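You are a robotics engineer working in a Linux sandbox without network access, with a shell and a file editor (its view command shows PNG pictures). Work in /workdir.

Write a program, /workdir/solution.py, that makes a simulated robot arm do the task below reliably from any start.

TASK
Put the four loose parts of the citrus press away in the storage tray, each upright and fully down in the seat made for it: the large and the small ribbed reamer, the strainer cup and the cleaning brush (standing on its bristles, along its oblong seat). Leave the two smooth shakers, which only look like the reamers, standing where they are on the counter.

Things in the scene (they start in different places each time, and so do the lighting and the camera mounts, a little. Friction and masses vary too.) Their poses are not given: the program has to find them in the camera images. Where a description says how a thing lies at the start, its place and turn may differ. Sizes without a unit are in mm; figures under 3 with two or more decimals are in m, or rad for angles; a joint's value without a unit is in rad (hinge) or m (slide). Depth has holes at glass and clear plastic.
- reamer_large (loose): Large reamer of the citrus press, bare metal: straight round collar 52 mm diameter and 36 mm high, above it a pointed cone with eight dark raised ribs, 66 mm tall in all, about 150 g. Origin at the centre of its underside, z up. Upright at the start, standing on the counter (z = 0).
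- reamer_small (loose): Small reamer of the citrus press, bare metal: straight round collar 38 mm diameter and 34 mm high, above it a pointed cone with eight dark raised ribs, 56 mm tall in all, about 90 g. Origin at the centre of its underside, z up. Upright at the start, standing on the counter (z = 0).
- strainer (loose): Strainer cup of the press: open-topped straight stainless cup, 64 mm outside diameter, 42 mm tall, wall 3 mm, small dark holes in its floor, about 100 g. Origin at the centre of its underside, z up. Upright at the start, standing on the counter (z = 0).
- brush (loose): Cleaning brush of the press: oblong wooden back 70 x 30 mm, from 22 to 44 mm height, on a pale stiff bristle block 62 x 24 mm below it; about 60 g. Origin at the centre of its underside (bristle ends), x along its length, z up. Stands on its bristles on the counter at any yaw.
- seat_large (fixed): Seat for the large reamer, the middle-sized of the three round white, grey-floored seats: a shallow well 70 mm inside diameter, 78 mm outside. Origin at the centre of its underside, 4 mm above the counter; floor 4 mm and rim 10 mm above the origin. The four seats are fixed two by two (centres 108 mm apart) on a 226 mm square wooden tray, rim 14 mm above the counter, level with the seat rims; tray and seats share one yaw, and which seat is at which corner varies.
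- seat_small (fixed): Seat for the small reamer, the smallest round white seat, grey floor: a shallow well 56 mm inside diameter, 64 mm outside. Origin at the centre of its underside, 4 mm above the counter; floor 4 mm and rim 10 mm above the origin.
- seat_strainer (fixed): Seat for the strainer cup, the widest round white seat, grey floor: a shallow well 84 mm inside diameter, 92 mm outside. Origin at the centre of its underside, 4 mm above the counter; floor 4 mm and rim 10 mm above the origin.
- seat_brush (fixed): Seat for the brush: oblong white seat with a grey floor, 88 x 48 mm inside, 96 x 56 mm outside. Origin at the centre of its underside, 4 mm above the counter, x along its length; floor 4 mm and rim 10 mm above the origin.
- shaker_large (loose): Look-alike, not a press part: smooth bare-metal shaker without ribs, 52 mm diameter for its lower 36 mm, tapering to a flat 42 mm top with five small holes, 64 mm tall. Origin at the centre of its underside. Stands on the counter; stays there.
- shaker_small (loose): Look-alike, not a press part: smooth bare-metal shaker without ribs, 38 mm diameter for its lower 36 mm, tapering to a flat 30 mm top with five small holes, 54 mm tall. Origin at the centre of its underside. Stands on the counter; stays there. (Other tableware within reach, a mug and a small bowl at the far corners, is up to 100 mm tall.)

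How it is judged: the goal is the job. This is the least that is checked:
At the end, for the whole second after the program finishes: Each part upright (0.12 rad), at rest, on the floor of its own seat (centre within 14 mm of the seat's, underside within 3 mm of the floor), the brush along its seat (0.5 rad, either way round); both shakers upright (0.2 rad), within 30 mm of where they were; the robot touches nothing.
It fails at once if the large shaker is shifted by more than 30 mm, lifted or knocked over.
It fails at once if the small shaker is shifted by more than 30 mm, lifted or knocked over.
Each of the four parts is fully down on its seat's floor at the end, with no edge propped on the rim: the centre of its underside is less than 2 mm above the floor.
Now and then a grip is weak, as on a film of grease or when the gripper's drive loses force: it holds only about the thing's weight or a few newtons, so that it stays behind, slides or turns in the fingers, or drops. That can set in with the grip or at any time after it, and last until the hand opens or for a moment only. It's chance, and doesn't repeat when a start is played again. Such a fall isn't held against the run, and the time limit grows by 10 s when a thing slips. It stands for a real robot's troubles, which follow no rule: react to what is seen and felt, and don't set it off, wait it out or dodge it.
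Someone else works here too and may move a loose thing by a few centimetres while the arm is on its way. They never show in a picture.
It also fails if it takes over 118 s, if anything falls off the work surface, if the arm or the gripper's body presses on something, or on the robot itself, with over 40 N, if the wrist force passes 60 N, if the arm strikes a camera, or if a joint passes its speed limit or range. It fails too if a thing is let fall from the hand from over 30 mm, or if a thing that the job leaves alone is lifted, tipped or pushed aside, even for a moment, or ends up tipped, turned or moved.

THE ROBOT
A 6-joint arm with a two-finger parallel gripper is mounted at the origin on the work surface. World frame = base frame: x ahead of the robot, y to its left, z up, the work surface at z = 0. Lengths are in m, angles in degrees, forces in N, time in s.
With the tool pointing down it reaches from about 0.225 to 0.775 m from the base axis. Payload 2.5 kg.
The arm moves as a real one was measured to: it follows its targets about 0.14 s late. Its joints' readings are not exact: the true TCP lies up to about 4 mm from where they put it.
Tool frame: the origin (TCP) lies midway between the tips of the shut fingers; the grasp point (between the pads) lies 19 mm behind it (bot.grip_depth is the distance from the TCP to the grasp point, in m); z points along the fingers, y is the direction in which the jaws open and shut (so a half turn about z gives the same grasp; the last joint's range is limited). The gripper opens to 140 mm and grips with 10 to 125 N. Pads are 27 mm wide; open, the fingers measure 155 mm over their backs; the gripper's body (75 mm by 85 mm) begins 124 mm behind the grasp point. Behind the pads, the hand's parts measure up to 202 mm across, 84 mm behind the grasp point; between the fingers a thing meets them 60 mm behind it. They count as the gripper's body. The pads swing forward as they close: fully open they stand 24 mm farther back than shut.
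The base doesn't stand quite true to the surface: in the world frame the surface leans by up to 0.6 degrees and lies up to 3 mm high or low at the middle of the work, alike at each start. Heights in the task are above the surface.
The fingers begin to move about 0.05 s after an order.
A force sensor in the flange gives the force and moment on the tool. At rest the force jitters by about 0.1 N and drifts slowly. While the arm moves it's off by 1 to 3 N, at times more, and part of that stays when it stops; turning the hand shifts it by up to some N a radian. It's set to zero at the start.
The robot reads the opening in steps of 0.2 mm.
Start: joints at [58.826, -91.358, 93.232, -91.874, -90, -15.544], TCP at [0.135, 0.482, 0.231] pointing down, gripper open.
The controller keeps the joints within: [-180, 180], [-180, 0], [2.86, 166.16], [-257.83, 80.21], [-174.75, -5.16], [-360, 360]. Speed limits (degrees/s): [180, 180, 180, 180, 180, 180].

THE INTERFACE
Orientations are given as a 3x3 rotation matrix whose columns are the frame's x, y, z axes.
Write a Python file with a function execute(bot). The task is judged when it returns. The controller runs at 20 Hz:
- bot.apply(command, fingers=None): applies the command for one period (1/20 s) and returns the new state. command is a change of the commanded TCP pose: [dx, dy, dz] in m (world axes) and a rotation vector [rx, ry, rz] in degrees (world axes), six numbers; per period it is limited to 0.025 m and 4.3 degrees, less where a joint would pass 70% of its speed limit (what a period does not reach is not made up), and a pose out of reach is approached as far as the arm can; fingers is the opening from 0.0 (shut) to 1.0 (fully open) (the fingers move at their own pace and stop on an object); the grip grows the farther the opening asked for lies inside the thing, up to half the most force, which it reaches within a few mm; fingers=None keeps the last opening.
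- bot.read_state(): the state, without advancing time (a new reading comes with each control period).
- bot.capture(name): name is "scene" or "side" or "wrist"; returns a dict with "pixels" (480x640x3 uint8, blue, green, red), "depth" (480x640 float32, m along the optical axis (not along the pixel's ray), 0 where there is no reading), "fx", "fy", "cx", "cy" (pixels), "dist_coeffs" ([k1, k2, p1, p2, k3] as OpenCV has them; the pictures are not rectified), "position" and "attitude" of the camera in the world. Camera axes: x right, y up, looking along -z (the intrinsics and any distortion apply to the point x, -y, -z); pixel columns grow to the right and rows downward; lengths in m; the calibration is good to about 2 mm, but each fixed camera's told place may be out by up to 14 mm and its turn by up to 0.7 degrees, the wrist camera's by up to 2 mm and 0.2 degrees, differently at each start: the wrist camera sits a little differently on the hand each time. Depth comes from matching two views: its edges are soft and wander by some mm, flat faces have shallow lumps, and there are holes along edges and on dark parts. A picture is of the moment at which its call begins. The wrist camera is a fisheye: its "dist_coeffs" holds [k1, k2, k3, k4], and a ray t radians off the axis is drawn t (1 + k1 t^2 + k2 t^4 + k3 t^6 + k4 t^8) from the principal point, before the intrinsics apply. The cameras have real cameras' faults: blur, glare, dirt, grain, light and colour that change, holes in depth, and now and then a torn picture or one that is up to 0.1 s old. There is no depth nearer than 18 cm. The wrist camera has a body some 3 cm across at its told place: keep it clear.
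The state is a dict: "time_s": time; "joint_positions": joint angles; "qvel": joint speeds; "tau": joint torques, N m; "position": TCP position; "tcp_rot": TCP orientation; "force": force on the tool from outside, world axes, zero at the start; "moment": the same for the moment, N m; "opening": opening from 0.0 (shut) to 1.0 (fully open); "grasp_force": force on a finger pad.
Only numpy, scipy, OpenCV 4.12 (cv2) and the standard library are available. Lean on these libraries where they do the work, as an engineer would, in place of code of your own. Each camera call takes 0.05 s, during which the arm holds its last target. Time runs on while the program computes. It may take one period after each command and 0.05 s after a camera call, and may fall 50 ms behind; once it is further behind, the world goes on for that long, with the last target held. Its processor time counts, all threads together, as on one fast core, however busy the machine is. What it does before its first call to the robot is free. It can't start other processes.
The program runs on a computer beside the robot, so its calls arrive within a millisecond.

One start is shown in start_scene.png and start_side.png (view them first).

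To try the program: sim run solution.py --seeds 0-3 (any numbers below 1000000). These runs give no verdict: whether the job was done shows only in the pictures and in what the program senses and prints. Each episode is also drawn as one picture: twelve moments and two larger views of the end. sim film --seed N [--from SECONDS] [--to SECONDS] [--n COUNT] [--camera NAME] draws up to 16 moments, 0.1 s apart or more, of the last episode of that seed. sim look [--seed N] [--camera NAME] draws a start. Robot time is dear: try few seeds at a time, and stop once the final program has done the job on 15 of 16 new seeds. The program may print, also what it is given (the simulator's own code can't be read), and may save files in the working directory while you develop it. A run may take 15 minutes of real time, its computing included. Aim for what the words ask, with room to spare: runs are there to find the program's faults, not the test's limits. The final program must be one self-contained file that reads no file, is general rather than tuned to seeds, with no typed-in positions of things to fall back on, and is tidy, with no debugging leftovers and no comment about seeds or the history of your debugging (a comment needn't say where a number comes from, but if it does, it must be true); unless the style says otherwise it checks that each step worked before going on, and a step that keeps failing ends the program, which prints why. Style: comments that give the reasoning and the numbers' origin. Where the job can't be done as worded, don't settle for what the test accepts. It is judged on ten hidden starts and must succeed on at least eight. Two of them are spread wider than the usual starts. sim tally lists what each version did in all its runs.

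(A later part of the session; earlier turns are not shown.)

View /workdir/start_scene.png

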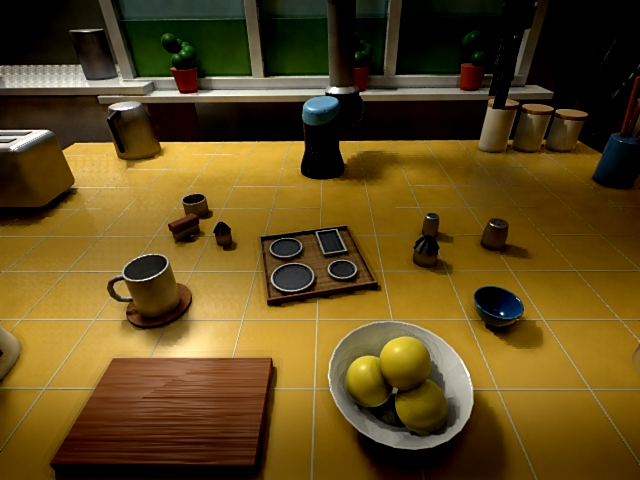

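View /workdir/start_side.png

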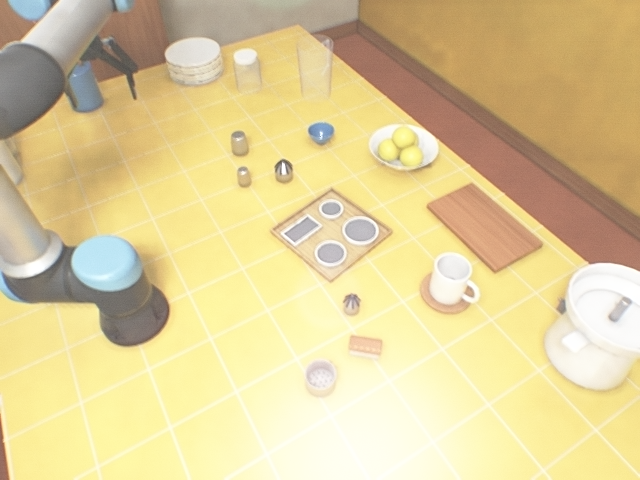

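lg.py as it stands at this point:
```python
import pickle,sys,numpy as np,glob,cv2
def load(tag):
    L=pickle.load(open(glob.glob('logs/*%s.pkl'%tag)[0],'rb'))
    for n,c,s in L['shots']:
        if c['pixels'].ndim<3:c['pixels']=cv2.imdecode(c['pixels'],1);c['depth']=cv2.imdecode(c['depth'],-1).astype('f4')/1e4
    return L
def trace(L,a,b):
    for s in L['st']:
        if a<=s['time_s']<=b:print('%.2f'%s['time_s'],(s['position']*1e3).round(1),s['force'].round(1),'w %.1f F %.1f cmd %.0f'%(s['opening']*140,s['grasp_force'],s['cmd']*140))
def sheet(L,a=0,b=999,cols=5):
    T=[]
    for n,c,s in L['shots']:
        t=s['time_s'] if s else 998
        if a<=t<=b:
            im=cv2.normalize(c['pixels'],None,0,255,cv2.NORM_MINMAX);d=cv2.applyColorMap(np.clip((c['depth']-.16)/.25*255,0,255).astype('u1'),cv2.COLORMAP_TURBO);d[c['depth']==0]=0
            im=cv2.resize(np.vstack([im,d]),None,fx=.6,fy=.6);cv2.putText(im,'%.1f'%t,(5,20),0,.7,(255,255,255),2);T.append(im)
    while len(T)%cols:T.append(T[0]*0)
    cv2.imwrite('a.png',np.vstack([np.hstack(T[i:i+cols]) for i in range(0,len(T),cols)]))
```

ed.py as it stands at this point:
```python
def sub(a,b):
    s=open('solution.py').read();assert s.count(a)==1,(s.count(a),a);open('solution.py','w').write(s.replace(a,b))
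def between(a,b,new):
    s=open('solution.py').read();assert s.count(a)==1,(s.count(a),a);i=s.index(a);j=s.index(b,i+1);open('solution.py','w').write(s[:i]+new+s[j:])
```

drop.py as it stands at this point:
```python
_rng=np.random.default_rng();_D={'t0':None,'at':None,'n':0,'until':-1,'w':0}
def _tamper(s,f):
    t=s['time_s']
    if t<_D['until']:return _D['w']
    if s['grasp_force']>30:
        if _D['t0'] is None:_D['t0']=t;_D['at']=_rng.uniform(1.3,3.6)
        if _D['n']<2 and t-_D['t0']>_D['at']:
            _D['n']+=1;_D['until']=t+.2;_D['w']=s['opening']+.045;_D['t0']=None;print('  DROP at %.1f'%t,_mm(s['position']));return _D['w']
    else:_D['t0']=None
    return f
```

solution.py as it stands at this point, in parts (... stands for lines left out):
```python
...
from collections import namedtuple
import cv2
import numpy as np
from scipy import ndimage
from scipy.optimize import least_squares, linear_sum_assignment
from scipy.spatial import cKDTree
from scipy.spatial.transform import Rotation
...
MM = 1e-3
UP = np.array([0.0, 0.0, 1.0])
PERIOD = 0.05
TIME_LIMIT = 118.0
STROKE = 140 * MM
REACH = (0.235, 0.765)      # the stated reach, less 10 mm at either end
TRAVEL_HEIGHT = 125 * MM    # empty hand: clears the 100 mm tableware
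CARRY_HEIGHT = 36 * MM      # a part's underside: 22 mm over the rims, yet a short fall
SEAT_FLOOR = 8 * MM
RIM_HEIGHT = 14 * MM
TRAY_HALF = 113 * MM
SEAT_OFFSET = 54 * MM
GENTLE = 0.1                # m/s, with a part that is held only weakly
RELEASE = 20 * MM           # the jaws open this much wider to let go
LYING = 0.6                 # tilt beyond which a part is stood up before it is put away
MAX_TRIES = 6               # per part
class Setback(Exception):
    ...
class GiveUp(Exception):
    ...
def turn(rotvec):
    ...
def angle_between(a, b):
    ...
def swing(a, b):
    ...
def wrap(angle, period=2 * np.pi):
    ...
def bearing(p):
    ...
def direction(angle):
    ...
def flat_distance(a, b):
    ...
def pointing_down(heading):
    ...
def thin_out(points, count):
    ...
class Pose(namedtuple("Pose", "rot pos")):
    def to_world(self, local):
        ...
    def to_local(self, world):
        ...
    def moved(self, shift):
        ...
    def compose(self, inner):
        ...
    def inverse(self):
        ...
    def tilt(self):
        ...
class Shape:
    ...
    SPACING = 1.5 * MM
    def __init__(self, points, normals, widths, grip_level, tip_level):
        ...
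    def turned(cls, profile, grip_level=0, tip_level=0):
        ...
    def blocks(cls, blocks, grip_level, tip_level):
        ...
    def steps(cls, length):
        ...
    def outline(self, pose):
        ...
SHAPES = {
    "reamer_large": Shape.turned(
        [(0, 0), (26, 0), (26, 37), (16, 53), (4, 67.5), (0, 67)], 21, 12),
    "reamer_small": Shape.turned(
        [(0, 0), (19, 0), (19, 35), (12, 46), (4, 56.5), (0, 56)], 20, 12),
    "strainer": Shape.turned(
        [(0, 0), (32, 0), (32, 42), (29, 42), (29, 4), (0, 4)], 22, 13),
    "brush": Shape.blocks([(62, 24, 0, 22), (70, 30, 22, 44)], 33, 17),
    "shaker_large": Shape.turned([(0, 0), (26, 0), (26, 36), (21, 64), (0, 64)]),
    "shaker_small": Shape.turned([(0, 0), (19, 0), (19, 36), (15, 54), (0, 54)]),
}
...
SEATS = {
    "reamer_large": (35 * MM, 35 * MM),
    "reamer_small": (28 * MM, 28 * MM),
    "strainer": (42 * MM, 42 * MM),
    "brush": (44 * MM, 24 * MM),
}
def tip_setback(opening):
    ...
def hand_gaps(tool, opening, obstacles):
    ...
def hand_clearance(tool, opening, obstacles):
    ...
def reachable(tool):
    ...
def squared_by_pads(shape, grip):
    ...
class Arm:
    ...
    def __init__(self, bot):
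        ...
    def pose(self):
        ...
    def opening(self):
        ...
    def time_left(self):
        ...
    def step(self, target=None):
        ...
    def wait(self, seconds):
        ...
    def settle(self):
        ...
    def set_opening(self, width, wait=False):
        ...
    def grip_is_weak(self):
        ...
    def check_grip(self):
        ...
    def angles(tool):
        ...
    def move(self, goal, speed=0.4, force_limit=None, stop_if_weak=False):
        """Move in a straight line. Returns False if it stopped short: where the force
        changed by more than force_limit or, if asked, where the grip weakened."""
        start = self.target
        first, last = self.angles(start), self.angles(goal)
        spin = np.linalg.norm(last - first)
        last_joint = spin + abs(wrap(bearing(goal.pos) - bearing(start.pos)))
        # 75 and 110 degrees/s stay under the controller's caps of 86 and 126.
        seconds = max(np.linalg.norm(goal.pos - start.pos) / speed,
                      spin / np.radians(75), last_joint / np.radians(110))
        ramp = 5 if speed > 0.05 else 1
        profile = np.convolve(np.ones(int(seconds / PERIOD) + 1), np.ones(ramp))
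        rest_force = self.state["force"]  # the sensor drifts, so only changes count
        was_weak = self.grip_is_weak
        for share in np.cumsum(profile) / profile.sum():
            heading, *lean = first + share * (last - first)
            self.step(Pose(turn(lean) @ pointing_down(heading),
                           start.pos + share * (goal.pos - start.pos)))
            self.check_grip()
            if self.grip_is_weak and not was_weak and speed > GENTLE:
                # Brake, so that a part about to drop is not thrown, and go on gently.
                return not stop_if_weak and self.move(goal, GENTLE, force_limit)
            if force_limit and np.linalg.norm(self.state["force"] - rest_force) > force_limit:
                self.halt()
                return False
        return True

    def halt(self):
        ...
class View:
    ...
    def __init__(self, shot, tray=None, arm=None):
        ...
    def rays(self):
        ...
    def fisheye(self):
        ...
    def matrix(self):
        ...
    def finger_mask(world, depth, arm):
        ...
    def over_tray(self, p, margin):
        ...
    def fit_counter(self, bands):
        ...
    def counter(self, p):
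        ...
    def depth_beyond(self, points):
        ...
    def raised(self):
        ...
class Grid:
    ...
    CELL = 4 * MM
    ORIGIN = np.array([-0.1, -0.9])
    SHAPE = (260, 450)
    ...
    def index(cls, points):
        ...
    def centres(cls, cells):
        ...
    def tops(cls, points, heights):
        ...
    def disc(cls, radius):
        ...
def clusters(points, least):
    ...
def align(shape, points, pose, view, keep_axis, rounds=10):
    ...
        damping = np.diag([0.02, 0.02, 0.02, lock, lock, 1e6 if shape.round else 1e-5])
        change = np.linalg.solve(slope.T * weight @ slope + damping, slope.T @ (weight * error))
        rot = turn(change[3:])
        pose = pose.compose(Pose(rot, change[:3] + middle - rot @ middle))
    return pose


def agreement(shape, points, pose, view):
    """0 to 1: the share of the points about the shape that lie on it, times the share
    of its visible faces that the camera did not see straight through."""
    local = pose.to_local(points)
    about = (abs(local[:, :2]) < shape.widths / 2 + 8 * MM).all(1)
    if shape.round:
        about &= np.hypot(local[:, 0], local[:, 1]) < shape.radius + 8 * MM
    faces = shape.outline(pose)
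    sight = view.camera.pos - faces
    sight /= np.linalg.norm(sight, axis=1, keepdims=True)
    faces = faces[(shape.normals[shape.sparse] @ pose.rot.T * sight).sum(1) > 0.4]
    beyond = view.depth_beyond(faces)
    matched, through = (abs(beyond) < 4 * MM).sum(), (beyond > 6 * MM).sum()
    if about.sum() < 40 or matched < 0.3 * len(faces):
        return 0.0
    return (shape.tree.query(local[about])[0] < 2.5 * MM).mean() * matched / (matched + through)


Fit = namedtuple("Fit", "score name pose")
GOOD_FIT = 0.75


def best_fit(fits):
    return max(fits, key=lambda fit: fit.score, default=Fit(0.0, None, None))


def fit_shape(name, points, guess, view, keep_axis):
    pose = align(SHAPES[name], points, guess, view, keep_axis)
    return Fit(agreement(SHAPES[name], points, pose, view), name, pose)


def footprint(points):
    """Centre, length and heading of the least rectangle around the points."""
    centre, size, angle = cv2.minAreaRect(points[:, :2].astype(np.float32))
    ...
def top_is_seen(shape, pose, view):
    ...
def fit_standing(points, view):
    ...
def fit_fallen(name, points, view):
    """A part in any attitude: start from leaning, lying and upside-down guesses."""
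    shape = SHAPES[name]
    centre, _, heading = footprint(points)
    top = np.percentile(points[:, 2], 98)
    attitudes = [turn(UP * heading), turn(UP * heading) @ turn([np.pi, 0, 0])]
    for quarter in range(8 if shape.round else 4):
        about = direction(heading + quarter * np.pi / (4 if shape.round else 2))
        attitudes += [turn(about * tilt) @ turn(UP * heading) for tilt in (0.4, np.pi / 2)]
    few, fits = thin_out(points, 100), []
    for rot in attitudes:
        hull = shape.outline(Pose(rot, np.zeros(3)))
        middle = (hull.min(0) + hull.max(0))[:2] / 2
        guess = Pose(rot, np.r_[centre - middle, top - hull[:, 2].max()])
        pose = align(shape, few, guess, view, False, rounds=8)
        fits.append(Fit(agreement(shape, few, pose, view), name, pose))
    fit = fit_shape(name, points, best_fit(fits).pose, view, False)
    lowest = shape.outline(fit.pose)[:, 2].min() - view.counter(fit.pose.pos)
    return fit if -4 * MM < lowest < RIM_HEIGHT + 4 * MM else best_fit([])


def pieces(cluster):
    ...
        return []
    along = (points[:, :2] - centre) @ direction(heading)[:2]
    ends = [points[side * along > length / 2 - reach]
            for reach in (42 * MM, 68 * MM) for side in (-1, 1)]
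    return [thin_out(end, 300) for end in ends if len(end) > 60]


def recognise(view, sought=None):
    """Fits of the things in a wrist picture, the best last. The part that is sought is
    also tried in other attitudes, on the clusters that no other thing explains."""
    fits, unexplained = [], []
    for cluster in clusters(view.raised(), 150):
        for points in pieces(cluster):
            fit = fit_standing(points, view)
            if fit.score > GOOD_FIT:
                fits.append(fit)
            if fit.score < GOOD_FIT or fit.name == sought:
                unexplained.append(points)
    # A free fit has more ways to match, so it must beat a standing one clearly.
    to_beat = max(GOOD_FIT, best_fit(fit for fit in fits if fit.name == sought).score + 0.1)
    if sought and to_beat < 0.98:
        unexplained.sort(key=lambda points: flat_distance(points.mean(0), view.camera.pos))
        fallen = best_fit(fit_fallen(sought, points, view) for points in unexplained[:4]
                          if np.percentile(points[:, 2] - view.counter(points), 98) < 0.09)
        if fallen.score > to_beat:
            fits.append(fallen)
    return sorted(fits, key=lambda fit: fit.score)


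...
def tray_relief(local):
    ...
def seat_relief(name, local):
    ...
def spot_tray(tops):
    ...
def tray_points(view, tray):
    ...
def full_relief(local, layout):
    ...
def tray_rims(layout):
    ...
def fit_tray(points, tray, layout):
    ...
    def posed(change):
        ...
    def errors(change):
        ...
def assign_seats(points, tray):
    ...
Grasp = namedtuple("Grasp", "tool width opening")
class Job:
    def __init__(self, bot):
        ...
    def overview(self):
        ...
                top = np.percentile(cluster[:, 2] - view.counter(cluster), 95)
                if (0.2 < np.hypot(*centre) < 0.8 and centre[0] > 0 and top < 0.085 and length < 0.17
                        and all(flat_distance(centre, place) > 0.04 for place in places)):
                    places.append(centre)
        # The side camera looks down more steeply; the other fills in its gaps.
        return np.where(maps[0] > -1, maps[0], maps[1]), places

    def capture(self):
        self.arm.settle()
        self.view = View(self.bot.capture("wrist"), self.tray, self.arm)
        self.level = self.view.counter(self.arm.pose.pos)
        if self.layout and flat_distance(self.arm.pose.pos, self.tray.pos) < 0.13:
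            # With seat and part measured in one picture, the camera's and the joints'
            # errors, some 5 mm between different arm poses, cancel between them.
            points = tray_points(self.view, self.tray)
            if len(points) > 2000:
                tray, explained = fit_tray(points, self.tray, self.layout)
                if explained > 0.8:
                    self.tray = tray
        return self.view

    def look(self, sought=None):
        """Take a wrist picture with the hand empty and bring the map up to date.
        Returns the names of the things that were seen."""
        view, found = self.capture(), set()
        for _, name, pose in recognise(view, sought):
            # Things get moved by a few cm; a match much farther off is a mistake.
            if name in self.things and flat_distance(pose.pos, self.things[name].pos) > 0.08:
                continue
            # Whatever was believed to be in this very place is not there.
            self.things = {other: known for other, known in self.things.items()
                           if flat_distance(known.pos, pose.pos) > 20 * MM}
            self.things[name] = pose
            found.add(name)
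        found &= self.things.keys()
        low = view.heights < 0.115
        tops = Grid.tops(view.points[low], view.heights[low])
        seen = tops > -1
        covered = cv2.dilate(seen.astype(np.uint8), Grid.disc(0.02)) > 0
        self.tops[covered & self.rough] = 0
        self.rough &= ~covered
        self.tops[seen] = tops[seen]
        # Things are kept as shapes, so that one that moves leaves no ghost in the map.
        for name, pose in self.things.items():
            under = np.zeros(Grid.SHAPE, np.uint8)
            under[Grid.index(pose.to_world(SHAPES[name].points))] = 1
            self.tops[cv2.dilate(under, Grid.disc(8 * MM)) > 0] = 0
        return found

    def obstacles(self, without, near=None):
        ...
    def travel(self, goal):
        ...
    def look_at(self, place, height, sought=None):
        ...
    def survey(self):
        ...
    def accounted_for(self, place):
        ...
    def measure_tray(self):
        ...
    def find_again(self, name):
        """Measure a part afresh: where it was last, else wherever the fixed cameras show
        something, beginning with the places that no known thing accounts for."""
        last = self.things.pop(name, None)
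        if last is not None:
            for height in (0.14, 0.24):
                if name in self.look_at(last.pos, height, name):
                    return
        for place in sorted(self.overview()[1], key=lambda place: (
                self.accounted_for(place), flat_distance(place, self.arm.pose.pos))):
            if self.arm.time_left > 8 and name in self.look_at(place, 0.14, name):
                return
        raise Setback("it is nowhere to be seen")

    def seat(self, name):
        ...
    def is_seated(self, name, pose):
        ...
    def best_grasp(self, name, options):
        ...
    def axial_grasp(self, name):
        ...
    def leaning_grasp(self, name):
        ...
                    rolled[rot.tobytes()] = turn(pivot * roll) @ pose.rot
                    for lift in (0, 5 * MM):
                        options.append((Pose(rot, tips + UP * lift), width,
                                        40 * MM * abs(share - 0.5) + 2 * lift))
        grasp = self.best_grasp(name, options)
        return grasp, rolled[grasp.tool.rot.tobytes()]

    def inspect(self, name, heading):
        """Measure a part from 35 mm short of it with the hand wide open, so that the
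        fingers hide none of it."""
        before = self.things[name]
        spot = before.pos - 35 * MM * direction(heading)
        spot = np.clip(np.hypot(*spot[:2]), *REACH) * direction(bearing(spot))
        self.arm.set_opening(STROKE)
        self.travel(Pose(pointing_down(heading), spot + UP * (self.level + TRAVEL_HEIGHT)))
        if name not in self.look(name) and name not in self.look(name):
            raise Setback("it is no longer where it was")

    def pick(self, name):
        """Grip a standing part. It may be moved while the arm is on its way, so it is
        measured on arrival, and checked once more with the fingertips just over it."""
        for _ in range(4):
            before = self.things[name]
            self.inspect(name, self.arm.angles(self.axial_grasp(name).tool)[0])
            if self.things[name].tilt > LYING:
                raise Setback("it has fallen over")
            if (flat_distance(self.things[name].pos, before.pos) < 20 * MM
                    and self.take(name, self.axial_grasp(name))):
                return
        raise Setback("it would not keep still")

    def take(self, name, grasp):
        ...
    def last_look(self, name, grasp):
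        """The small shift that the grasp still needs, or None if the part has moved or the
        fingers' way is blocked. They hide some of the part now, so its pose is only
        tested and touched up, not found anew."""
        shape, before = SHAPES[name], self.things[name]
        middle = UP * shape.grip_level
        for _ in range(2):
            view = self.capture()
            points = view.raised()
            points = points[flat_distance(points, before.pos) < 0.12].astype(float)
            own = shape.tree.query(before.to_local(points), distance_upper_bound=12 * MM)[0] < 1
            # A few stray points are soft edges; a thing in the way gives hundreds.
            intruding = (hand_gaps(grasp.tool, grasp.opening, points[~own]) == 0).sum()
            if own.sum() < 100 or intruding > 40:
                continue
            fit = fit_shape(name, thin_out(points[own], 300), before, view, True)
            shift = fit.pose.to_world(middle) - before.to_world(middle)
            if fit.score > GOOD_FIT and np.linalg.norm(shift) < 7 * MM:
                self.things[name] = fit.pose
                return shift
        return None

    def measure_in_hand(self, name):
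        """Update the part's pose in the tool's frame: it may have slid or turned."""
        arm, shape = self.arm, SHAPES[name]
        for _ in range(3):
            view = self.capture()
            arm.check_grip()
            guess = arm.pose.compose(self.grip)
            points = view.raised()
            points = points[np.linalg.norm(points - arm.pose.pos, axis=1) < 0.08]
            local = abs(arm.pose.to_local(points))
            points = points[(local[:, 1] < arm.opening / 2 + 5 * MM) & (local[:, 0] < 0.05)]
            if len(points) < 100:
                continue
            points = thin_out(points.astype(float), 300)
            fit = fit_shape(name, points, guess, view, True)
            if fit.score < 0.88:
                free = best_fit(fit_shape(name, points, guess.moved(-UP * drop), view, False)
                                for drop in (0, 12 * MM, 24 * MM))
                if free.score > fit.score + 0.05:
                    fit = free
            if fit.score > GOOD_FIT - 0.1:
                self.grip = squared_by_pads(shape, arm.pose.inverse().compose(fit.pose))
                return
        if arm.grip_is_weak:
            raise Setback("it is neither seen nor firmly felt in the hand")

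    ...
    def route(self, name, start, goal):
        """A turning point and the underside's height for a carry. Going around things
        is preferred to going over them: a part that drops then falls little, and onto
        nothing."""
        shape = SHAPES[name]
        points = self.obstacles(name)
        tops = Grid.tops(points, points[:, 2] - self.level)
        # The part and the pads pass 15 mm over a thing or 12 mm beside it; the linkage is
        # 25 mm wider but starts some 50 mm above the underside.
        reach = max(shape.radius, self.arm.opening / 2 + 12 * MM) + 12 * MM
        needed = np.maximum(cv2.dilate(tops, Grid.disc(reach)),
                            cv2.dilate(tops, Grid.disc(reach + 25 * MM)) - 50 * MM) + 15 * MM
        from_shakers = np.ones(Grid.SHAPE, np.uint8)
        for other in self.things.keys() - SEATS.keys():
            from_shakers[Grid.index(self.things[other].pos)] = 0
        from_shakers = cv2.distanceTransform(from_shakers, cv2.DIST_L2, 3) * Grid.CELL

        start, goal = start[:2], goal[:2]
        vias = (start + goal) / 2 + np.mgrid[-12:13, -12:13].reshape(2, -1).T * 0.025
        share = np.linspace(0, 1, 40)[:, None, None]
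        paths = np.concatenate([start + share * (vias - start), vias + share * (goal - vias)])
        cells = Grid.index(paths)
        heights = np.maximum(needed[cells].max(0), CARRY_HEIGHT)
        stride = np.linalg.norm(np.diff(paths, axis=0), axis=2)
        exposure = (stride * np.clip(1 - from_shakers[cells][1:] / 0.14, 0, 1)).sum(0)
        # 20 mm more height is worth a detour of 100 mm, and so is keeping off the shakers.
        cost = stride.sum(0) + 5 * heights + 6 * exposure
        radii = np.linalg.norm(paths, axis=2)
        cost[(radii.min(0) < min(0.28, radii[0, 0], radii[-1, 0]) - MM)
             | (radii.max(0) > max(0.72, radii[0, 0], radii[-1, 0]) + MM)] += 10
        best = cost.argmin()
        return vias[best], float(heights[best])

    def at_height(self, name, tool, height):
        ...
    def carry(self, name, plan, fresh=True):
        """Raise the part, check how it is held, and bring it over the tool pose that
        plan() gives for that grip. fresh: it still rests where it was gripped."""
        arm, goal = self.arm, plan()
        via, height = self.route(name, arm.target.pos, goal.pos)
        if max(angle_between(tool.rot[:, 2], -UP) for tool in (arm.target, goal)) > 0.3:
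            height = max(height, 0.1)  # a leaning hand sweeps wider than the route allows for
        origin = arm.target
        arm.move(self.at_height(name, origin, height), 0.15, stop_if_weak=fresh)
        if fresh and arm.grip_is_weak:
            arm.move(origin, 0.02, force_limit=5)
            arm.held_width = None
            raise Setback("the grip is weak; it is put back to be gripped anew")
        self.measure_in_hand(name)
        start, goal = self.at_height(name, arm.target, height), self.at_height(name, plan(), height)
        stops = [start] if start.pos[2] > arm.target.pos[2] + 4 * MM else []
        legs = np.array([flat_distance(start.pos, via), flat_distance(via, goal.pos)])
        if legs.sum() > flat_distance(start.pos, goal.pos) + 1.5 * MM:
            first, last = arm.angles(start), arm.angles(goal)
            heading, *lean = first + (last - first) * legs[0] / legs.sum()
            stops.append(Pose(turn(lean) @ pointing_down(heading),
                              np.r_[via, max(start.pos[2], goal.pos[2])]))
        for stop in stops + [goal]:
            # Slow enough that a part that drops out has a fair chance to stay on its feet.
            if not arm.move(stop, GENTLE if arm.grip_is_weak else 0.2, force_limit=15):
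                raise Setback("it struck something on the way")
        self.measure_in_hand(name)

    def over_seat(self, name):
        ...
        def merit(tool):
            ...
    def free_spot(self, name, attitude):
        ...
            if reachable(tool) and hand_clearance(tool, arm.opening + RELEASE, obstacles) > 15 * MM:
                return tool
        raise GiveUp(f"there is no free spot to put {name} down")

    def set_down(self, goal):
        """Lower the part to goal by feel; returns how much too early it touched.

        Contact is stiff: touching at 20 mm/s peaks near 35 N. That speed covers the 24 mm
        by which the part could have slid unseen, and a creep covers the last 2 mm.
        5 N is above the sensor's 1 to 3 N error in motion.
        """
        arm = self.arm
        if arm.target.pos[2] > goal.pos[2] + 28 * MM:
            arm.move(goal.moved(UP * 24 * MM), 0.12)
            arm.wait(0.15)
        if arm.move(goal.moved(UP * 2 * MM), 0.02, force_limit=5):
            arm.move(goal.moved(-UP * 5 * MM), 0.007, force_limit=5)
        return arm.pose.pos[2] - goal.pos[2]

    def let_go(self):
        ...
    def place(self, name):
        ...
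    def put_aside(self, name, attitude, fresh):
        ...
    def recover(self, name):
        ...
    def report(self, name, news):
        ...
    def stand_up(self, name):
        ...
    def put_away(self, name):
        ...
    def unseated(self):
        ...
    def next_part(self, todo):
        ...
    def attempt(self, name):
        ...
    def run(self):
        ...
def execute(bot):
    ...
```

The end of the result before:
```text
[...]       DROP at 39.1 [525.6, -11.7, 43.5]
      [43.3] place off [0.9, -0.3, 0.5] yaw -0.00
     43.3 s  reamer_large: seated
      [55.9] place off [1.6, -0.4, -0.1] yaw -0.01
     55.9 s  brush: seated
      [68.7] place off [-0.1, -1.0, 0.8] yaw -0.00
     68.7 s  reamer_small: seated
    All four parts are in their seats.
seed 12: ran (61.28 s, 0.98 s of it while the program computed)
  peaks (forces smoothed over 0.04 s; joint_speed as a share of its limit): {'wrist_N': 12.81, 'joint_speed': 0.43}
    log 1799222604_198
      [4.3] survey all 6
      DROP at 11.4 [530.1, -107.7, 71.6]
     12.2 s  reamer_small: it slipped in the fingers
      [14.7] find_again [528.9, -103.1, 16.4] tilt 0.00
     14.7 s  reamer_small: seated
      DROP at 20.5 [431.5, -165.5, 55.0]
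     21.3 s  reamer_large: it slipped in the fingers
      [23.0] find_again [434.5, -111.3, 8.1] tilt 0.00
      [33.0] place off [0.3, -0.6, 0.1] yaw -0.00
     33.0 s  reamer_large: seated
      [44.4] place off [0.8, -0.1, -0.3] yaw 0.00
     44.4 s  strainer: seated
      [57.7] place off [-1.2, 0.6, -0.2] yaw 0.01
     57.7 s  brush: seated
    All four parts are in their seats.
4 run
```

```bash
cd /workdir; grep -A22 "seed 11" out.txt | head -40; python3 -c "
from lg import *
L=load('_986');t=max((abs(s['force'][2]),s['time_s']) for s in L['st'])[1];trace(L,t-.5,t+.2);print();trace(L,11.3,12.2)"
cat > lay.py <<'E'
_rng=np.random.default_rng()
_sv=Job.survey
def _survey(self):
    _sv(self)
    name=NAMES[int(abs(self.tray.pos[0])*1e5)%len(NAMES)]
    sh=SHAPES[name];pose=self.things[name]
    self.inspect(name,bearing(pose.pos));pose=self.things[name]
    opts=[];rolled={}
    for a in (np.radians(np.arange(0,360,20)) if sh.round else bearing(pose.rot[:,0])+np.array([0,np.pi])):
        k=direction(a);z=turn(-k*np.pi/4)@-UP
        for sg in(1,-1):
            rot=np.column_stack([sg*np.cross(k,z),sg*k,z]);tips=pose.to_world(UP*(sh.grip_level+.002))-(turn(-k*np.pi/2)@UP)*-.002+z*.004
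            opts.append((Pose(rot,tips),sh.widths[0],_rng.uniform(0,.012)));rolled[rot.tobytes()]=turn(k*np.pi/2)@pose.rot
    g=self.best_grasp(name,opts);assert self.take(name,g)
    self.put_aside(name,rolled[g.tool.rot.tobytes()],True)
    print('  LAID',name,self.arm.state['time_s']);self.doubtful.add(name)
Job.survey=_survey
E
sed -i 's/Contact is stiff: touching at 20 mm\/s peaks near 35 N/Contact is stiff: touching at 15 mm\/s peaks near 30 N/; s/goal.moved(UP \* 2 \* MM), 0.02,/goal.moved(UP * 2 * MM), 0.015,/; s/arm.move(origin, 0.02,/arm.move(origin, 0.015,/' solution.py
(cat solution.py hook.py lay.py; echo "NAMES=['reamer_small','brush','strainer','reamer_large']") > dev.py; sim run dev.py --seeds 13-16 > out.txt 2>&1; grep -vE "route|drawn|printed" out.txt | awk '/^seed/{n=0}{if(n++<32)print}'
```

```text
seed 11: ran (71.45 s, 1.0 s of it while the program computed)
  peaks (forces smoothed over 0.04 s; joint_speed as a share of its limit): {'wrist_N': 44.48, 'joint_speed': 0.52}
  printed:
    log 1799222604_986
      [6.1] survey all 6
      [8.3] last_look strainer [0.4, -0.5, 0.0] 0.99 open 90 room 41.3 tilt 0.00
      [9.8] route h 36
      [10.5] measure_in_hand [-0.2, 1.8, 10.8] tilt 0.00 sc 1.00 w 60.2 F 64
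     12.4 s  strainer: it slipped in the fingers
      [14.2] find_again [387.0, -158.8, 5.4] tilt 0.00
      [16.2] last_look strainer [0.2, -0.4, 0.2] 0.99 open 90 room 72.1 tilt 0.00
      [17.7] route h 36
      [18.4] measure_in_hand [-0.2, 1.8, 11.1] tilt 0.00 sc 1.00 w 62.1 F 63
      [20.0] measure_in_hand [-0.4, 1.8, 11.0] tilt 0.00 sc 0.99 w 62.1 F 63
      DROP at 21.1 [425.0, 28.9, 41.1]
      [21.5] set_down early 12.3
      [22.1] measure_in_hand [0.9, 1.7, 25.0] tilt 0.01 sc 1.00 w 61.0 F 63
      [23.9] set_down early -1.1
      [25.3] place off [0.3, 0.3, -0.2] yaw -0.00
     25.3 s  strainer: seated
      [28.0] last_look reamer_large [-0.6, -0.3, 0.3] 0.97 open 78 room 23.6 tilt 0.00
      [29.4] route h 36
     30.4 s  reamer_large: the grip is weak; it is put back to be gripped anew
--
seed 11 drawn, picture: /workdir/pics/film_26_11.png
seed 12 drawn, picture: /workdir/pics/film_26_12.png
4 run
20.99 [425.   28.9  44.1] [-1.7  1.9 -0.1] w 62.1 F 63.0 cmd 50
21.04 [425.1  28.9  43.1] [-1.5  1.7 -0.1] w 62.1 F 63.0 cmd 50
21.09 [425.   28.9  42.1] [-1.5  2.1 -0.2] w 62.1 F 63.0 cmd 50
21.14 [425.   28.9  41.1] [-1.1  2.4  0.1] w 62.1 F 63.0 cmd 50
21.19 [425.   28.9  40.1] [-0.8  1.8  0. ] w 62.1 F 63.0 cmd 50
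21.24 [425.1  28.8  39.1] [-1.3  2.1  1.4] w 68.1 F 0.0 cmd 50
21.29 [425.1  28.8  38.1] [-1.4  0.7  2.4] w 68.4 F 1.6 cmd 50
21.34 [425.1  28.8  37.2] [-1.4  1.5  0.7] w 68.4 F 0.0 cmd 50
21.39 [425.1  28.8  36.2] [-1.3  1.7  0.6] w 68.4 F 0.0 cmd 50
21.44 [425.7  28.7  35.8] [-8.5  3.4 42.6] w 61.3 F 58.7 cmd 50
21.49 [426.5  28.5  35.9] [-13.6   4.8  49.9] w 61.3 F 59.4 cmd 50
21.54 [426.7  28.5  36.1] [-7.9  3.7 29.8] w 61.3 F 59.2 cmd 50
21.59 [426.6  28.5  36.4] [-0.4  1.3  4.3] w 61.0 F 62.4 cmd 50
21.64 [425.8  28.7  36.8] [-2.   1.6 -2.1] w 61.0 F 63.0 cmd 50
21.69 [425.5  28.8  38.3] [-1.6  1.7 -1.6] w 61.0 F 63.0 cmd 50

11.34 [ 362.3 -250.1   52.4] [-0.8  2.  -0.3] w 60.2 F 64.1 cmd 50
11.39 [ 364.5 -240.4   52.4] [-1.6  1.2 -0.8] w 60.2 F 64.1 cmd 50
11.44 [ 366.8 -230.7   52.4] [-2.1  1.7 -1.6] w 60.2 F 64.1 cmd 50
11.49 [ 369.  -221.    52.5] [-1.3  1.5 -0.9] w 60.2 F 63.8 cmd 50
11.54 [ 371.3 -211.3   52.5] [-1.6  1.9 -1.5] w 60.2 F 63.8 cmd 50
11.59 [ 373.6 -201.6   52.5] [-1.6  1.6 -1.4] w 61.9 F 14.8 cmd 50
11.64 [ 375.8 -192.    52.5] [-0.2  2.9 -0.7] w 61.9 F 10.9 cmd 50
11.69 [ 377.5 -184.4   52.5] [-0.   3.4 -1. ] w 61.9 F 10.5 cmd 50
11.74 [ 378.6 -179.4   52.6] [-0.   2.4 -1.4] w 61.9 F 10.3 cmd 50
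11.79 [ 379.4 -175.7   52.6] [-0.4  1.6 -0.4] w 61.9 F 10.2 cmd 50
11.84 [ 380.1 -172.2   52.6] [-1.   0.8 -0.6] w 61.9 F 9.8 cmd 50
11.89 [ 381.  -168.4   52.6] [-1.2  1.4 -0.5] w 61.9 F 9.2 cmd 50
11.94 [ 382.  -164.1   52.6] [-0.8  2.  -0.4] w 61.9 F 8.0 cmd 50
11.99 [ 383.1 -159.6   52.6] [-0.9  2.8  0. ] w 61.9 F 5.9 cmd 50
12.04 [ 384.2 -154.9   52.6] [-1.5  2.3  0.1] w 51.8 F 0.0 cmd 50
12.09 [ 385.3 -150.2   52.6] [-0.9  2.5  0.6] w 50.1 F 0.0 cmd 50
12.14 [ 386.1 -146.5   52.7] [-0.5  2.6  0.7] w 49.9 F 0.0 cmd 50
12.19 [ 386.6 -144.4   52.7] [-0.8  2.4  0. ] w 49.9 F 0.0 cmd 50
seed 13: ran (99.0 s, 1.45 s of it while the program computed)
  peaks (forces smoothed over 0.04 s; joint_speed as a share of its limit): {'wrist_N': 13.76, 'joint_speed': 0.55}; upsets: ['reamer_large was moved 32 mm at 4.6 s']
    log 1799222771_45
      [5.4] survey all 6
      [9.2] last_look reamer_large [2.7, 2.9, -0.5] 0.97 open 78 room 30.5 tilt 0.00
      [11.8] measure_in_hand [15.5, 1.8, 13.1] tilt 0.79 sc 0.96 w 47.5 F 64
      [13.8] measure_in_hand [12.8, 2.0, 12.5] tilt 0.79 sc 0.97 w 47.5 F 64
      [17.1] set_down early -1.9
      LAID reamer_large 18.0
      [20.6] find_again [322.8, -337.9, 33.1] tilt 1.56
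     20.6 s  reamer_large: it lies on its side or its top; turning it
      [23.1] last_look reamer_large [-3.3, 0.3, -2.6] 0.97 open 78 room 77.3 tilt 1.56
      [25.8] measure_in_hand [-14.7, 1.5, 7.2] tilt 0.78 sc 0.99 w 47.9 F 62
      [27.7] measure_in_hand [-15.8, 1.7, 8.1] tilt 0.78 sc 0.95 w 47.9 F 62
      [30.8] set_down early -0.6
      [33.6] find_again [288.9, -338.8, 8.9] tilt 0.00
      [35.4] last_look reamer_large [-0.3, 0.4, -0.1] 0.95 open 78 room 61.2 tilt 0.00
     38.0 s  reamer_large: the grip is weak; it is put back to be gripped anew
      [39.9] find_again [287.5, -339.5, 8.5] tilt 0.00
      [41.7] last_look reamer_large [-0.3, -0.3, -0.3] 0.95 open 78 room 62.2 tilt 0.00
      [43.9] measure_in_hand [-0.6, 1.7, 10.1] tilt 0.00 sc 0.92 w 48.2 F 62
      [47.4] measure_in_hand [-0.4, 1.7, 10.1] tilt 0.00 sc 0.96 w 48.2 F 62
      [50.0] set_down early 0.5
      [51.8] place off [0.1, -0.8, 0.5] yaw 0.00
     51.8 s  reamer_large: seated
      [54.1] last_look brush [0.8, -0.4, 0.0] 0.96 open 56 room 36.2 tilt 0.00
      [56.3] measure_in_hand [0.4, 0.0, 17.2] tilt 0.01 sc 0.00 w 27.5 F 61
      [58.6] measure_in_hand [0.4, -0.7, 17.1] tilt 0.01 sc 0.99 w 27.5 F 61
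      [61.0] set_down early 0.1
      [62.7] place off [0.8, 2.8, -0.2] yaw 0.02
     62.7 s  brush: seated
      [65.8] last_look reamer_small [-0.0, -0.5, 0.1] 0.96 open 64 room 67.4 tilt 0.00
seed 14: ran (82.81 s, 1.11 s of it while the program computed)
  peaks (forces smoothed over 0.04 s; joint_speed as a share of its limit): {'wrist_N': 13.39, 'joint_speed': 0.69}
    log 1799222771_468
      [6.2] survey all 6
      [9.1] last_look brush [-1.6, -1.6, -0.5] 0.94 open 96 room 13.5 tilt 0.00
      [11.8] measure_in_hand [-22.4, 2.0, 19.3] tilt 0.79 sc 0.97 w 66.6 F 64
      [15.2] measure_in_hand [-22.5, 2.0, 19.5] tilt 0.79 sc 0.96 w 66.6 F 64
      [18.4] set_down early -0.8
      LAID brush 19.2
      [20.9] find_again [287.6, -207.5, 22.1] tilt 1.57
     20.9 s  brush: it lies on its side or its top; turning it
      [22.9] last_look brush [-0.7, -0.7, -1.8] 0.96 open 96 room 21.4 tilt 1.57
      [25.6] measure_in_hand [-20.2, -0.1, 17.1] tilt 0.79 sc 0.98 w 66.9 F 63
      [27.5] measure_in_hand [-20.3, -0.1, 17.0] tilt 0.79 sc 0.97 w 66.9 F 63
      [30.6] set_down early -0.1
      [33.2] find_again [317.3, -207.0, 6.8] tilt 0.00
      [35.5] last_look brush [-0.4, -1.5, -0.2] 0.97 open 56 room 82.7 tilt 0.00
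      [37.9] measure_in_hand [-0.6, -2.0, 16.8] tilt 0.00 sc 1.00 w 27.5 F 61
      [39.9] measure_in_hand [-0.7, -1.1, 16.7] tilt 0.00 sc 1.00 w 27.5 F 61
      [42.5] set_down early -0.1
      [44.2] place off [-1.0, -2.4, -0.2] yaw 0.04
     44.2 s  brush: seated
      [46.8] last_look reamer_large [-0.4, -0.9, 0.3] 0.97 open 78 room 26.3 tilt 0.00
      [48.9] measure_in_hand [-0.5, 1.1, 9.9] tilt 0.01 sc 0.96 w 48.2 F 63
      [50.7] measure_in_hand [-0.4, 1.1, 10.2] tilt 0.01 sc 0.93 w 48.2 F 63
      [53.0] set_down early 0.6
      [54.8] place off [0.4, -0.9, 0.1] yaw -0.00
     54.8 s  reamer_large: seated
      [58.0] last_look strainer [-0.0, -0.9, -0.3] 0.99 open 90 room 32.1 tilt 0.00
      [60.2] measure_in_hand [0.3, 1.4, 10.1] tilt 0.01 sc 1.00 w 60.0 F 66
      [64.0] measure_in_hand [0.4, 1.2, 10.1] tilt 0.01 sc 1.00 w 60.0 F 65
      [66.5] set_down early -0.8
seed 15: ran (13.66 s, 0.51 s of it while the program computed)
  peaks (forces smoothed over 0.04 s; joint_speed as a share of its limit): {'wrist_N': 11.1, 'joint_speed': 0.31}
    log 1799222771_944
      [5.8] survey all 6
      [9.7] last_look brush [-2.5, -2.9, -2.3] 0.95 open 96 room 34.1 tilt 0.00
    Stopped: the grip is weak; it is put back to be gripped anew
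seed 16: ran (81.0 s, 0.75 s of it while the program computed)
  peaks (forces smoothed over 0.04 s; joint_speed as a share of its limit): {'wrist_N': 12.55, 'joint_speed': 0.49}; upsets: ['reamer_large was moved 20 mm at 2.3 s']
    log 1799222771_393
      [5.8] survey all 6
      [9.0] last_look brush [-1.3, 0.6, -0.7] 0.93 open 96 room 29.2 tilt 0.00
      [11.7] measure_in_hand [-22.0, 0.9, 18.4] tilt 0.79 sc 0.91 w 66.6 F 64
      [13.6] measure_in_hand [-22.6, 0.9, 19.4] tilt 0.79 sc 0.95 w 66.6 F 64
      [16.7] set_down early -1.0
      LAID brush 17.575
      [20.0] find_again [480.6, -262.5, 22.8] tilt 1.57
      [22.2] last_look strainer [0.1, -0.2, -0.1] 0.97 open 90 room 67.8 tilt 0.00
      [24.4] measure_in_hand [-0.1, 0.6, 11.0] tilt 0.00 sc 1.00 w 61.1 F 63
      [27.0] measure_in_hand [-0.1, 0.5, 10.9] tilt 0.00 sc 1.00 w 61.1 F 63
      [29.8] set_down early -1.0
      [31.6] place off [-0.4, -0.0, -0.2] yaw 0.00
     31.6 s  strainer: seated
      [33.8] last_look reamer_large [-0.4, -0.4, -0.1] 0.96 open 78 room 31.0 tilt 0.00
      [36.2] measure_in_hand [-0.0, 0.1, 10.4] tilt 0.00 sc 0.94 w 48.2 F 62
      [37.8] measure_in_hand [-0.1, -0.2, 10.4] tilt 0.00 sc 0.95 w 48.2 F 62
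      [40.7] set_down early 0.5
      [42.5] place off [-0.4, -0.1, 0.5] yaw 0.00
     42.5 s  reamer_large: seated
      [45.0] last_look reamer_small [0.1, -0.3, 0.2] 0.99 open 64 room 96.9 tilt 0.00
      [47.2] measure_in_hand [-0.3, 0.5, 11.4] tilt 0.00 sc 0.98 w 33.8 F 64
      [50.9] measure_in_hand [-0.2, 0.2, 11.3] tilt 0.00 sc 0.98 w 33.8 F 64
      [53.2] set_down early 1.1
      [54.9] place off [0.2, -0.6, 0.8] yaw -0.00
     54.9 s  reamer_small: seated
     54.9 s  brush: it lies on its side or its top; turning it
      [57.2] last_look brush [0.7, -3.3, -2.6] 0.98 open 96 room 17.5 tilt 1.57
      [59.9] measure_in_hand [20.9, -0.4, 17.6] tilt 0.78 sc 0.98 w 66.8 F 63
      [61.7] measure_in_hand [21.0, 0.9, 17.5] tilt 0.78 sc 0.99 w 66.8 F 63
```

```bash
cd /workdir; grep -E "^seed|All four|Stopped" out.txt | grep -v drawn; rm logs/*; cat > e5.py <<'E'
from ed import *
sub('''            if self.grip_is_weak and not was_weak and speed > GENTLE:
                # Brake, so that a part about to drop is not thrown, and go on gently.
                return not stop_if_weak and self.move(goal, GENTLE, force_limit)
''','''            if self.grip_is_weak and stop_if_weak:
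                return False
            if self.grip_is_weak and speed > GENTLE:
                # Brake, so that a part about to drop is not thrown, and go on gently.
                return self.move(goal, GENTLE, force_limit)
''')
sub("        was_weak = self.grip_is_weak\n","")
sub("GENTLE if arm.grip_is_weak else 0.2","0.2")
sub('''        arm.move(self.at_height(name, origin, height), 0.15, stop_if_weak=fresh)
        if fresh and arm.grip_is_weak:
''','''        if not arm.move(self.at_height(name, origin, height), 0.15, stop_if_weak=fresh):
''')
sub('''def agreement(shape, points, pose, view):
    """0 to 1: the share of the points about the shape that lie on it, times the share
    of its visible faces that the camera did not see straight through."""''','''def agreement(shape, points, pose, view, least_seen):
    """0 to 1: the share of the points about the shape that lie on it, times the share
    of its visible faces that the camera did not see straight through. It is 0 if less
    than the share least_seen of those faces shows in the depth."""''')
sub("matched < 0.3 * len(faces)","matched <= least_seen * len(faces)")
sub('''guess, view, keep_axis):
    pose = align(SHAPES[name], points, guess, view, keep_axis)
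    return Fit(agreement(SHAPES[name], points, pose, view), name, pose)''','''guess, view, keep_axis, least_seen=0.3):
    pose = align(SHAPES[name], points, guess, view, keep_axis)
    return Fit(agreement(SHAPES[name], points, pose, view, least_seen), name, pose)''')
sub("agreement(shape, few, pose, view)","agreement(shape, few, pose, view, 0.3)")
sub("300), before, view, True)","300), before, view, True, least_seen=0.15)")
sub("points, guess, view, True)\n            if fit.score < 0.88","points, guess, view, True, least_seen=0.15)\n            if fit.score < 0.88")
sub('''    attitudes = [turn(UP * heading), turn(UP * heading) @ turn([np.pi, 0, 0])]
''','''    attitudes = [turn(UP * heading)]
    if not name.startswith("reamer"):  # which cannot stand on its point
        attitudes.append(turn(UP * heading) @ turn([np.pi, 0, 0]))
''')
sub('''def recognise(view, sought=None):''','''def recognise(view, sought, shakers):''')
sub('''on the clusters that no other thing explains."""''','''on the clusters that no other thing explains and
    that are not at one of the shakers' known places."""''')
sub('''            if fit.score < GOOD_FIT or fit.name == sought:
''','''            on_shaker = any(flat_distance(points.mean(0), place) < 0.025 for place in shakers)
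            if (fit.score < GOOD_FIT or fit.name == sought) and not on_shaker:
''')
sub("recognise(view, sought):\n","recognise(view, sought, self.shakers()):\n")
sub('''    def capture(self):''','''    def shakers(self):
        return [pose.pos for name, pose in self.things.items() if name not in SEATS]

    def capture(self):''')
sub('''        for other in self.things.keys() - SEATS.keys():
            from_shakers[Grid.index(self.things[other].pos)] = 0
''','''        for place in self.shakers():
            from_shakers[Grid.index(place)] = 0
''')
between("    def inspect(self","    def pick(self",'''    def inspect(self, name, heading):
        """Measure a part from a little short of it with the hand wide open, so that the
        fingers hide none of it. Glare or a hole in the depth calls for another angle."""
        place = self.things[name].pos
        self.arm.set_opening(STROKE)
        for short, higher in ((35 * MM, 0), (75 * MM, 20 * MM), (20 * MM, 50 * MM)):
            spot = place - short * direction(heading)
            spot = np.clip(np.hypot(*spot[:2]), *REACH) * direction(bearing(spot))
            self.travel(Pose(pointing_down(heading), spot + UP * (self.level + TRAVEL_HEIGHT + higher)))
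            if name in self.look(name):
                return
        raise Setback("it is no longer where it was")

''')
sub('''        for place in sorted(self.overview()[1], key=lambda place: (
                self.accounted_for(place), flat_distance(place, self.arm.pose.pos))):
            if self.arm.time_left > 8 and name in self.look_at(place, 0.14, name):
                return
''','''        places = sorted(self.overview()[1], key=lambda place: flat_distance(place, self.arm.pose.pos))
        sweep = [np.mean(REACH) * direction(angle) for angle in np.radians([-60, -30, 0, 30, 60])]
        for height, group in ((0.14, [place for place in places if not self.accounted_for(place)]),
                              (0.26, sweep),
                              (0.14, [place for place in places if self.accounted_for(place)])):
            for place in group:
                if self.arm.time_left > 8 and name in self.look_at(place, height, name):
                    return
''')
sub('''else wherever the fixed cameras show
        something, beginning with the places that no known thing accounts for."""''','''else where the fixed cameras show
        something new, else all over the arm's reach, else where it may have been taken
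        for another thing."""''')
E
python3 e5.py
cat > drop.py <<'E'
CARRY_HEIGHT=.075
_rng=np.random.default_rng();_D={'n':0,'until':-1,'w':0,'d':_rng.uniform(.07,.2),'skip':_rng.integers(0,3),'seen':False}
_J=[None];_in=Job.__init__
def _i(self,b):_in(self,b);_J[0]=self
Job.__init__=_i
def _tamper(s,f):
    t=s['time_s'];J=_J[0]
    if t<_D['until']:
        if t>_D['until']-.3:return f
        return _D['w']
    if s['grasp_force']>30 and _D['n']<1 and 4-len([n for n in SEATS if n in J.things and flat_distance(J.things[n].pos,J.tray.pos)>.13])>=_D['skip'] and flat_distance(s['position'],J.tray.pos)<_D['d'] and np.abs(s['qvel']).max()>10 and s['position'][2]>.08:
        _D['n']+=1;_D['until']=t+.55;_D['w']=s['opening']+.06;print('  DROP at %.1f'%t,_mm(s['position']));return _D['w']
    return f
E
cat solution.py hook.py drop.py > dev.py; sim run dev.py --seeds 17-24 > out.txt 2>&1; grep -vE "last_look|measure_in|route|set_down|drawn|printed|place off|survey all" out.txt
```

```text
seed 13: ran (99.0 s, 1.45 s of it while the program computed)
    All four parts are in their seats.
seed 14: ran (82.81 s, 1.11 s of it while the program computed)
    All four parts are in their seats.
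seed 15: ran (13.66 s, 0.51 s of it while the program computed)
    Stopped: the grip is weak; it is put back to be gripped anew
seed 16: ran (81.0 s, 0.75 s of it while the program computed)
    All four parts are in their seats.
seed 17: ran (68.08 s, 0.82 s of it while the program computed)
  peaks (forces smoothed over 0.04 s; joint_speed as a share of its limit): {'wrist_N': 11.12, 'joint_speed': 0.44}
    log 1799222990_139
      DROP at 14.2 [524.8, -66.8, 94.2]
     15.0 s  strainer: it slipped in the fingers
      [17.0] find_again [572.9, -23.5, 14.6] tilt 0.00
     26.7 s  strainer: seated
     38.6 s  brush: seated
     51.0 s  reamer_small: seated
     65.5 s  reamer_large: seated
    All four parts are in their seats.
seed 18: ran (71.67 s, 1.22 s of it while the program computed)
  peaks (forces smoothed over 0.04 s; joint_speed as a share of its limit): {'wrist_N': 11.88, 'joint_speed': 0.43}; upsets: ['reamer_large was moved 35 mm at 43.0 s']
    log 1799222990_76
     21.5 s  reamer_small: seated
      DROP at 27.4 [502.4, -89.4, 98.7]
     28.3 s  brush: it slipped in the fingers
      [30.4] find_again [495.3, -49.2, 17.6] tilt 0.34
     42.4 s  brush: seated
     55.1 s  reamer_large: seated
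     69.0 s  strainer: seated
    All four parts are in their seats.
seed 19: ran (56.0 s, 3.0 s of it while the program computed)
  peaks (forces smoothed over 0.04 s; joint_speed as a share of its limit): {'wrist_N': 12.23, 'joint_speed': 0.49}
    log 1799222990_54
     15.9 s  reamer_large: seated
     28.7 s  brush: seated
      DROP at 35.2 [624.6, 42.5, 90.2]
     36.0 s  strainer: it slipped in the fingers
      [37.6] find_again [647.6, -13.9, 41.7] tilt 1.58
     37.6 s  strainer: it lies on its side or its top; turning it
     37.6 s  strainer: there is no room for the fingers
      [38.5] find_again [646.4, -11.4, 41.8] tilt 1.58
     50.8 s  reamer_small: seated
     50.8 s  strainer: it lies on its side or its top; turning it
     50.8 s  strainer: there is no room for the fingers
      [52.0] find_again [666.3, -45.6, 41.9] tilt 1.57
     52.0 s  strainer: it lies on its side or its top; turning it
     52.0 s  strainer: there is no room for the fingers
      [53.1] find_again [646.6, -11.0, 41.5] tilt 1.57
     53.1 s  strainer: it lies on its side or its top; turning it
     53.1 s  strainer: there is no room for the fingers
      [54.1] find_again [647.1, -13.2, 41.9] tilt 1.58
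     54.1 s  strainer: it lies on its side or its top; turning it
     54.1 s  strainer: there is no room for the fingers
    Stopped: strainer is not seated after 6 tries
seed 20: ran (94.42 s, 4.22 s of it while the program computed)
  peaks (forces smoothed over 0.04 s; joint_speed as a share of its limit): {'wrist_N': 12.91, 'joint_speed': 0.43}; upsets: ['reamer_large was moved 26 mm at 5.0 s']
    log 1799222990_43
     17.8 s  reamer_large: seated
      DROP at 24.6 [592.8, 81.1, 93.1]
     25.5 s  reamer_small: it slipped in the fingers
      [27.1] find_again [791.4, 192.9, 25.0] tilt 1.57
     27.1 s  reamer_small: it lies on its side or its top; turning it
     27.1 s  reamer_small: there is no room for the fingers
      [33.1] find_again [691.1, -320.1, 28.2] tilt 0.69
     46.0 s  strainer: seated
     60.9 s  brush: seated
     60.9 s  reamer_small: it lies on its side or its top; turning it
     60.9 s  reamer_small: there is no room for the fingers
      [77.4] find_again [790.7, 192.6, 24.8] tilt 1.57
     77.4 s  reamer_small: it lies on its side or its top; turning it
     77.4 s  reamer_small: there is no room for the fingers
      [78.8] find_again [580.4, 63.0, 22.1] tilt 0.10
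     81.6 s  reamer_small: it is no longer where it was
      [89.2] find_again [672.4, -40.6, 19.2] tilt 0.25
     92.4 s  reamer_small: it is no longer where it was
    Stopped: reamer_small is not seated after 6 tries
seed 21: stopped at 43.10 s: the force at the wrist passed 60 N (43.1 s, 0.53 s of it while the program computed)
  peaks (forces smoothed over 0.04 s; joint_speed as a share of its limit): {'wrist_N': 64.57, 'joint_speed': 0.44}
    log 1799223090_62
      DROP at 11.8 [457.6, -40.1, 92.6]
     12.7 s  strainer: it slipped in the fingers
      [14.6] find_again [446.1, -4.6, 20.1] tilt 0.00
     19.1 s  strainer: the grip is weak; it is put back to be gripped anew
      [20.9] find_again [445.4, -5.5, 20.1] tilt 0.00
     33.3 s  brush: it is not properly in its seat
      [34.3] find_again [414.7, 26.8, 14.1] tilt 0.00
     34.3 s  brush: seated
seed 22: ran (52.28 s, 0.88 s of it while the program computed)
  peaks (forces smoothed over 0.04 s; joint_speed as a share of its limit): {'wrist_N': 13.45, 'joint_speed': 0.41}
    log 1799223100_817
      DROP at 12.6 [568.3, -21.0, 100.1]
     13.5 s  strainer: it slipped in the fingers
      [15.4] find_again [602.9, 22.7, 13.8] tilt 0.00
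     15.4 s  strainer: seated
     26.4 s  reamer_large: seated
     37.7 s  reamer_small: seated
     49.9 s  brush: seated
    All four parts are in their seats.
seed 23: ran (78.78 s, 1.53 s of it while the program computed)
  peaks (forces smoothed over 0.04 s; joint_speed as a share of its limit): {'wrist_N': 11.27, 'joint_speed': 0.63}; upsets: ['reamer_large was moved 27 mm at 2.9 s']
    log 1799223114_339
      DROP at 10.4 [542.7, -220.3, 96.0]
     11.2 s  reamer_small: it slipped in the fingers
      [13.0] find_again [549.7, -235.4, 26.5] tilt 1.55
     13.0 s  reamer_small: it lies on its side or its top; turning it
     13.0 s  reamer_small: there is no room for the fingers
      [13.8] find_again [548.7, -236.1, 26.3] tilt 1.56
     24.6 s  reamer_large: seated
     37.6 s  brush: seated
     51.8 s  strainer: seated
     51.8 s  reamer_small: it lies on its side or its top; turning it
      [65.2] find_again [517.6, -270.0, 8.9] tilt 0.00
     75.8 s  reamer_small: seated
    All four parts are in their seats.
seed 24: ran (66.79 s, 1.24 s of it while the program computed)
  peaks (forces smoothed over 0.04 s; joint_speed as a share of its limit): {'wrist_N': 12.37, 'joint_speed': 0.42}; upsets: ['reamer_large was moved 35 mm at 1.9 s']
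    log 1799223141_690
     17.4 s  reamer_small: seated
      DROP at 22.9 [549.4, -158.6, 90.9]
     23.8 s  strainer: it slipped in the fingers
      [26.1] find_again [555.8, -143.9, 13.0] tilt 0.24
     37.9 s  strainer: seated
     50.2 s  brush: seated
     63.8 s  reamer_large: seated
    All four parts are in their seats.
8 run
```

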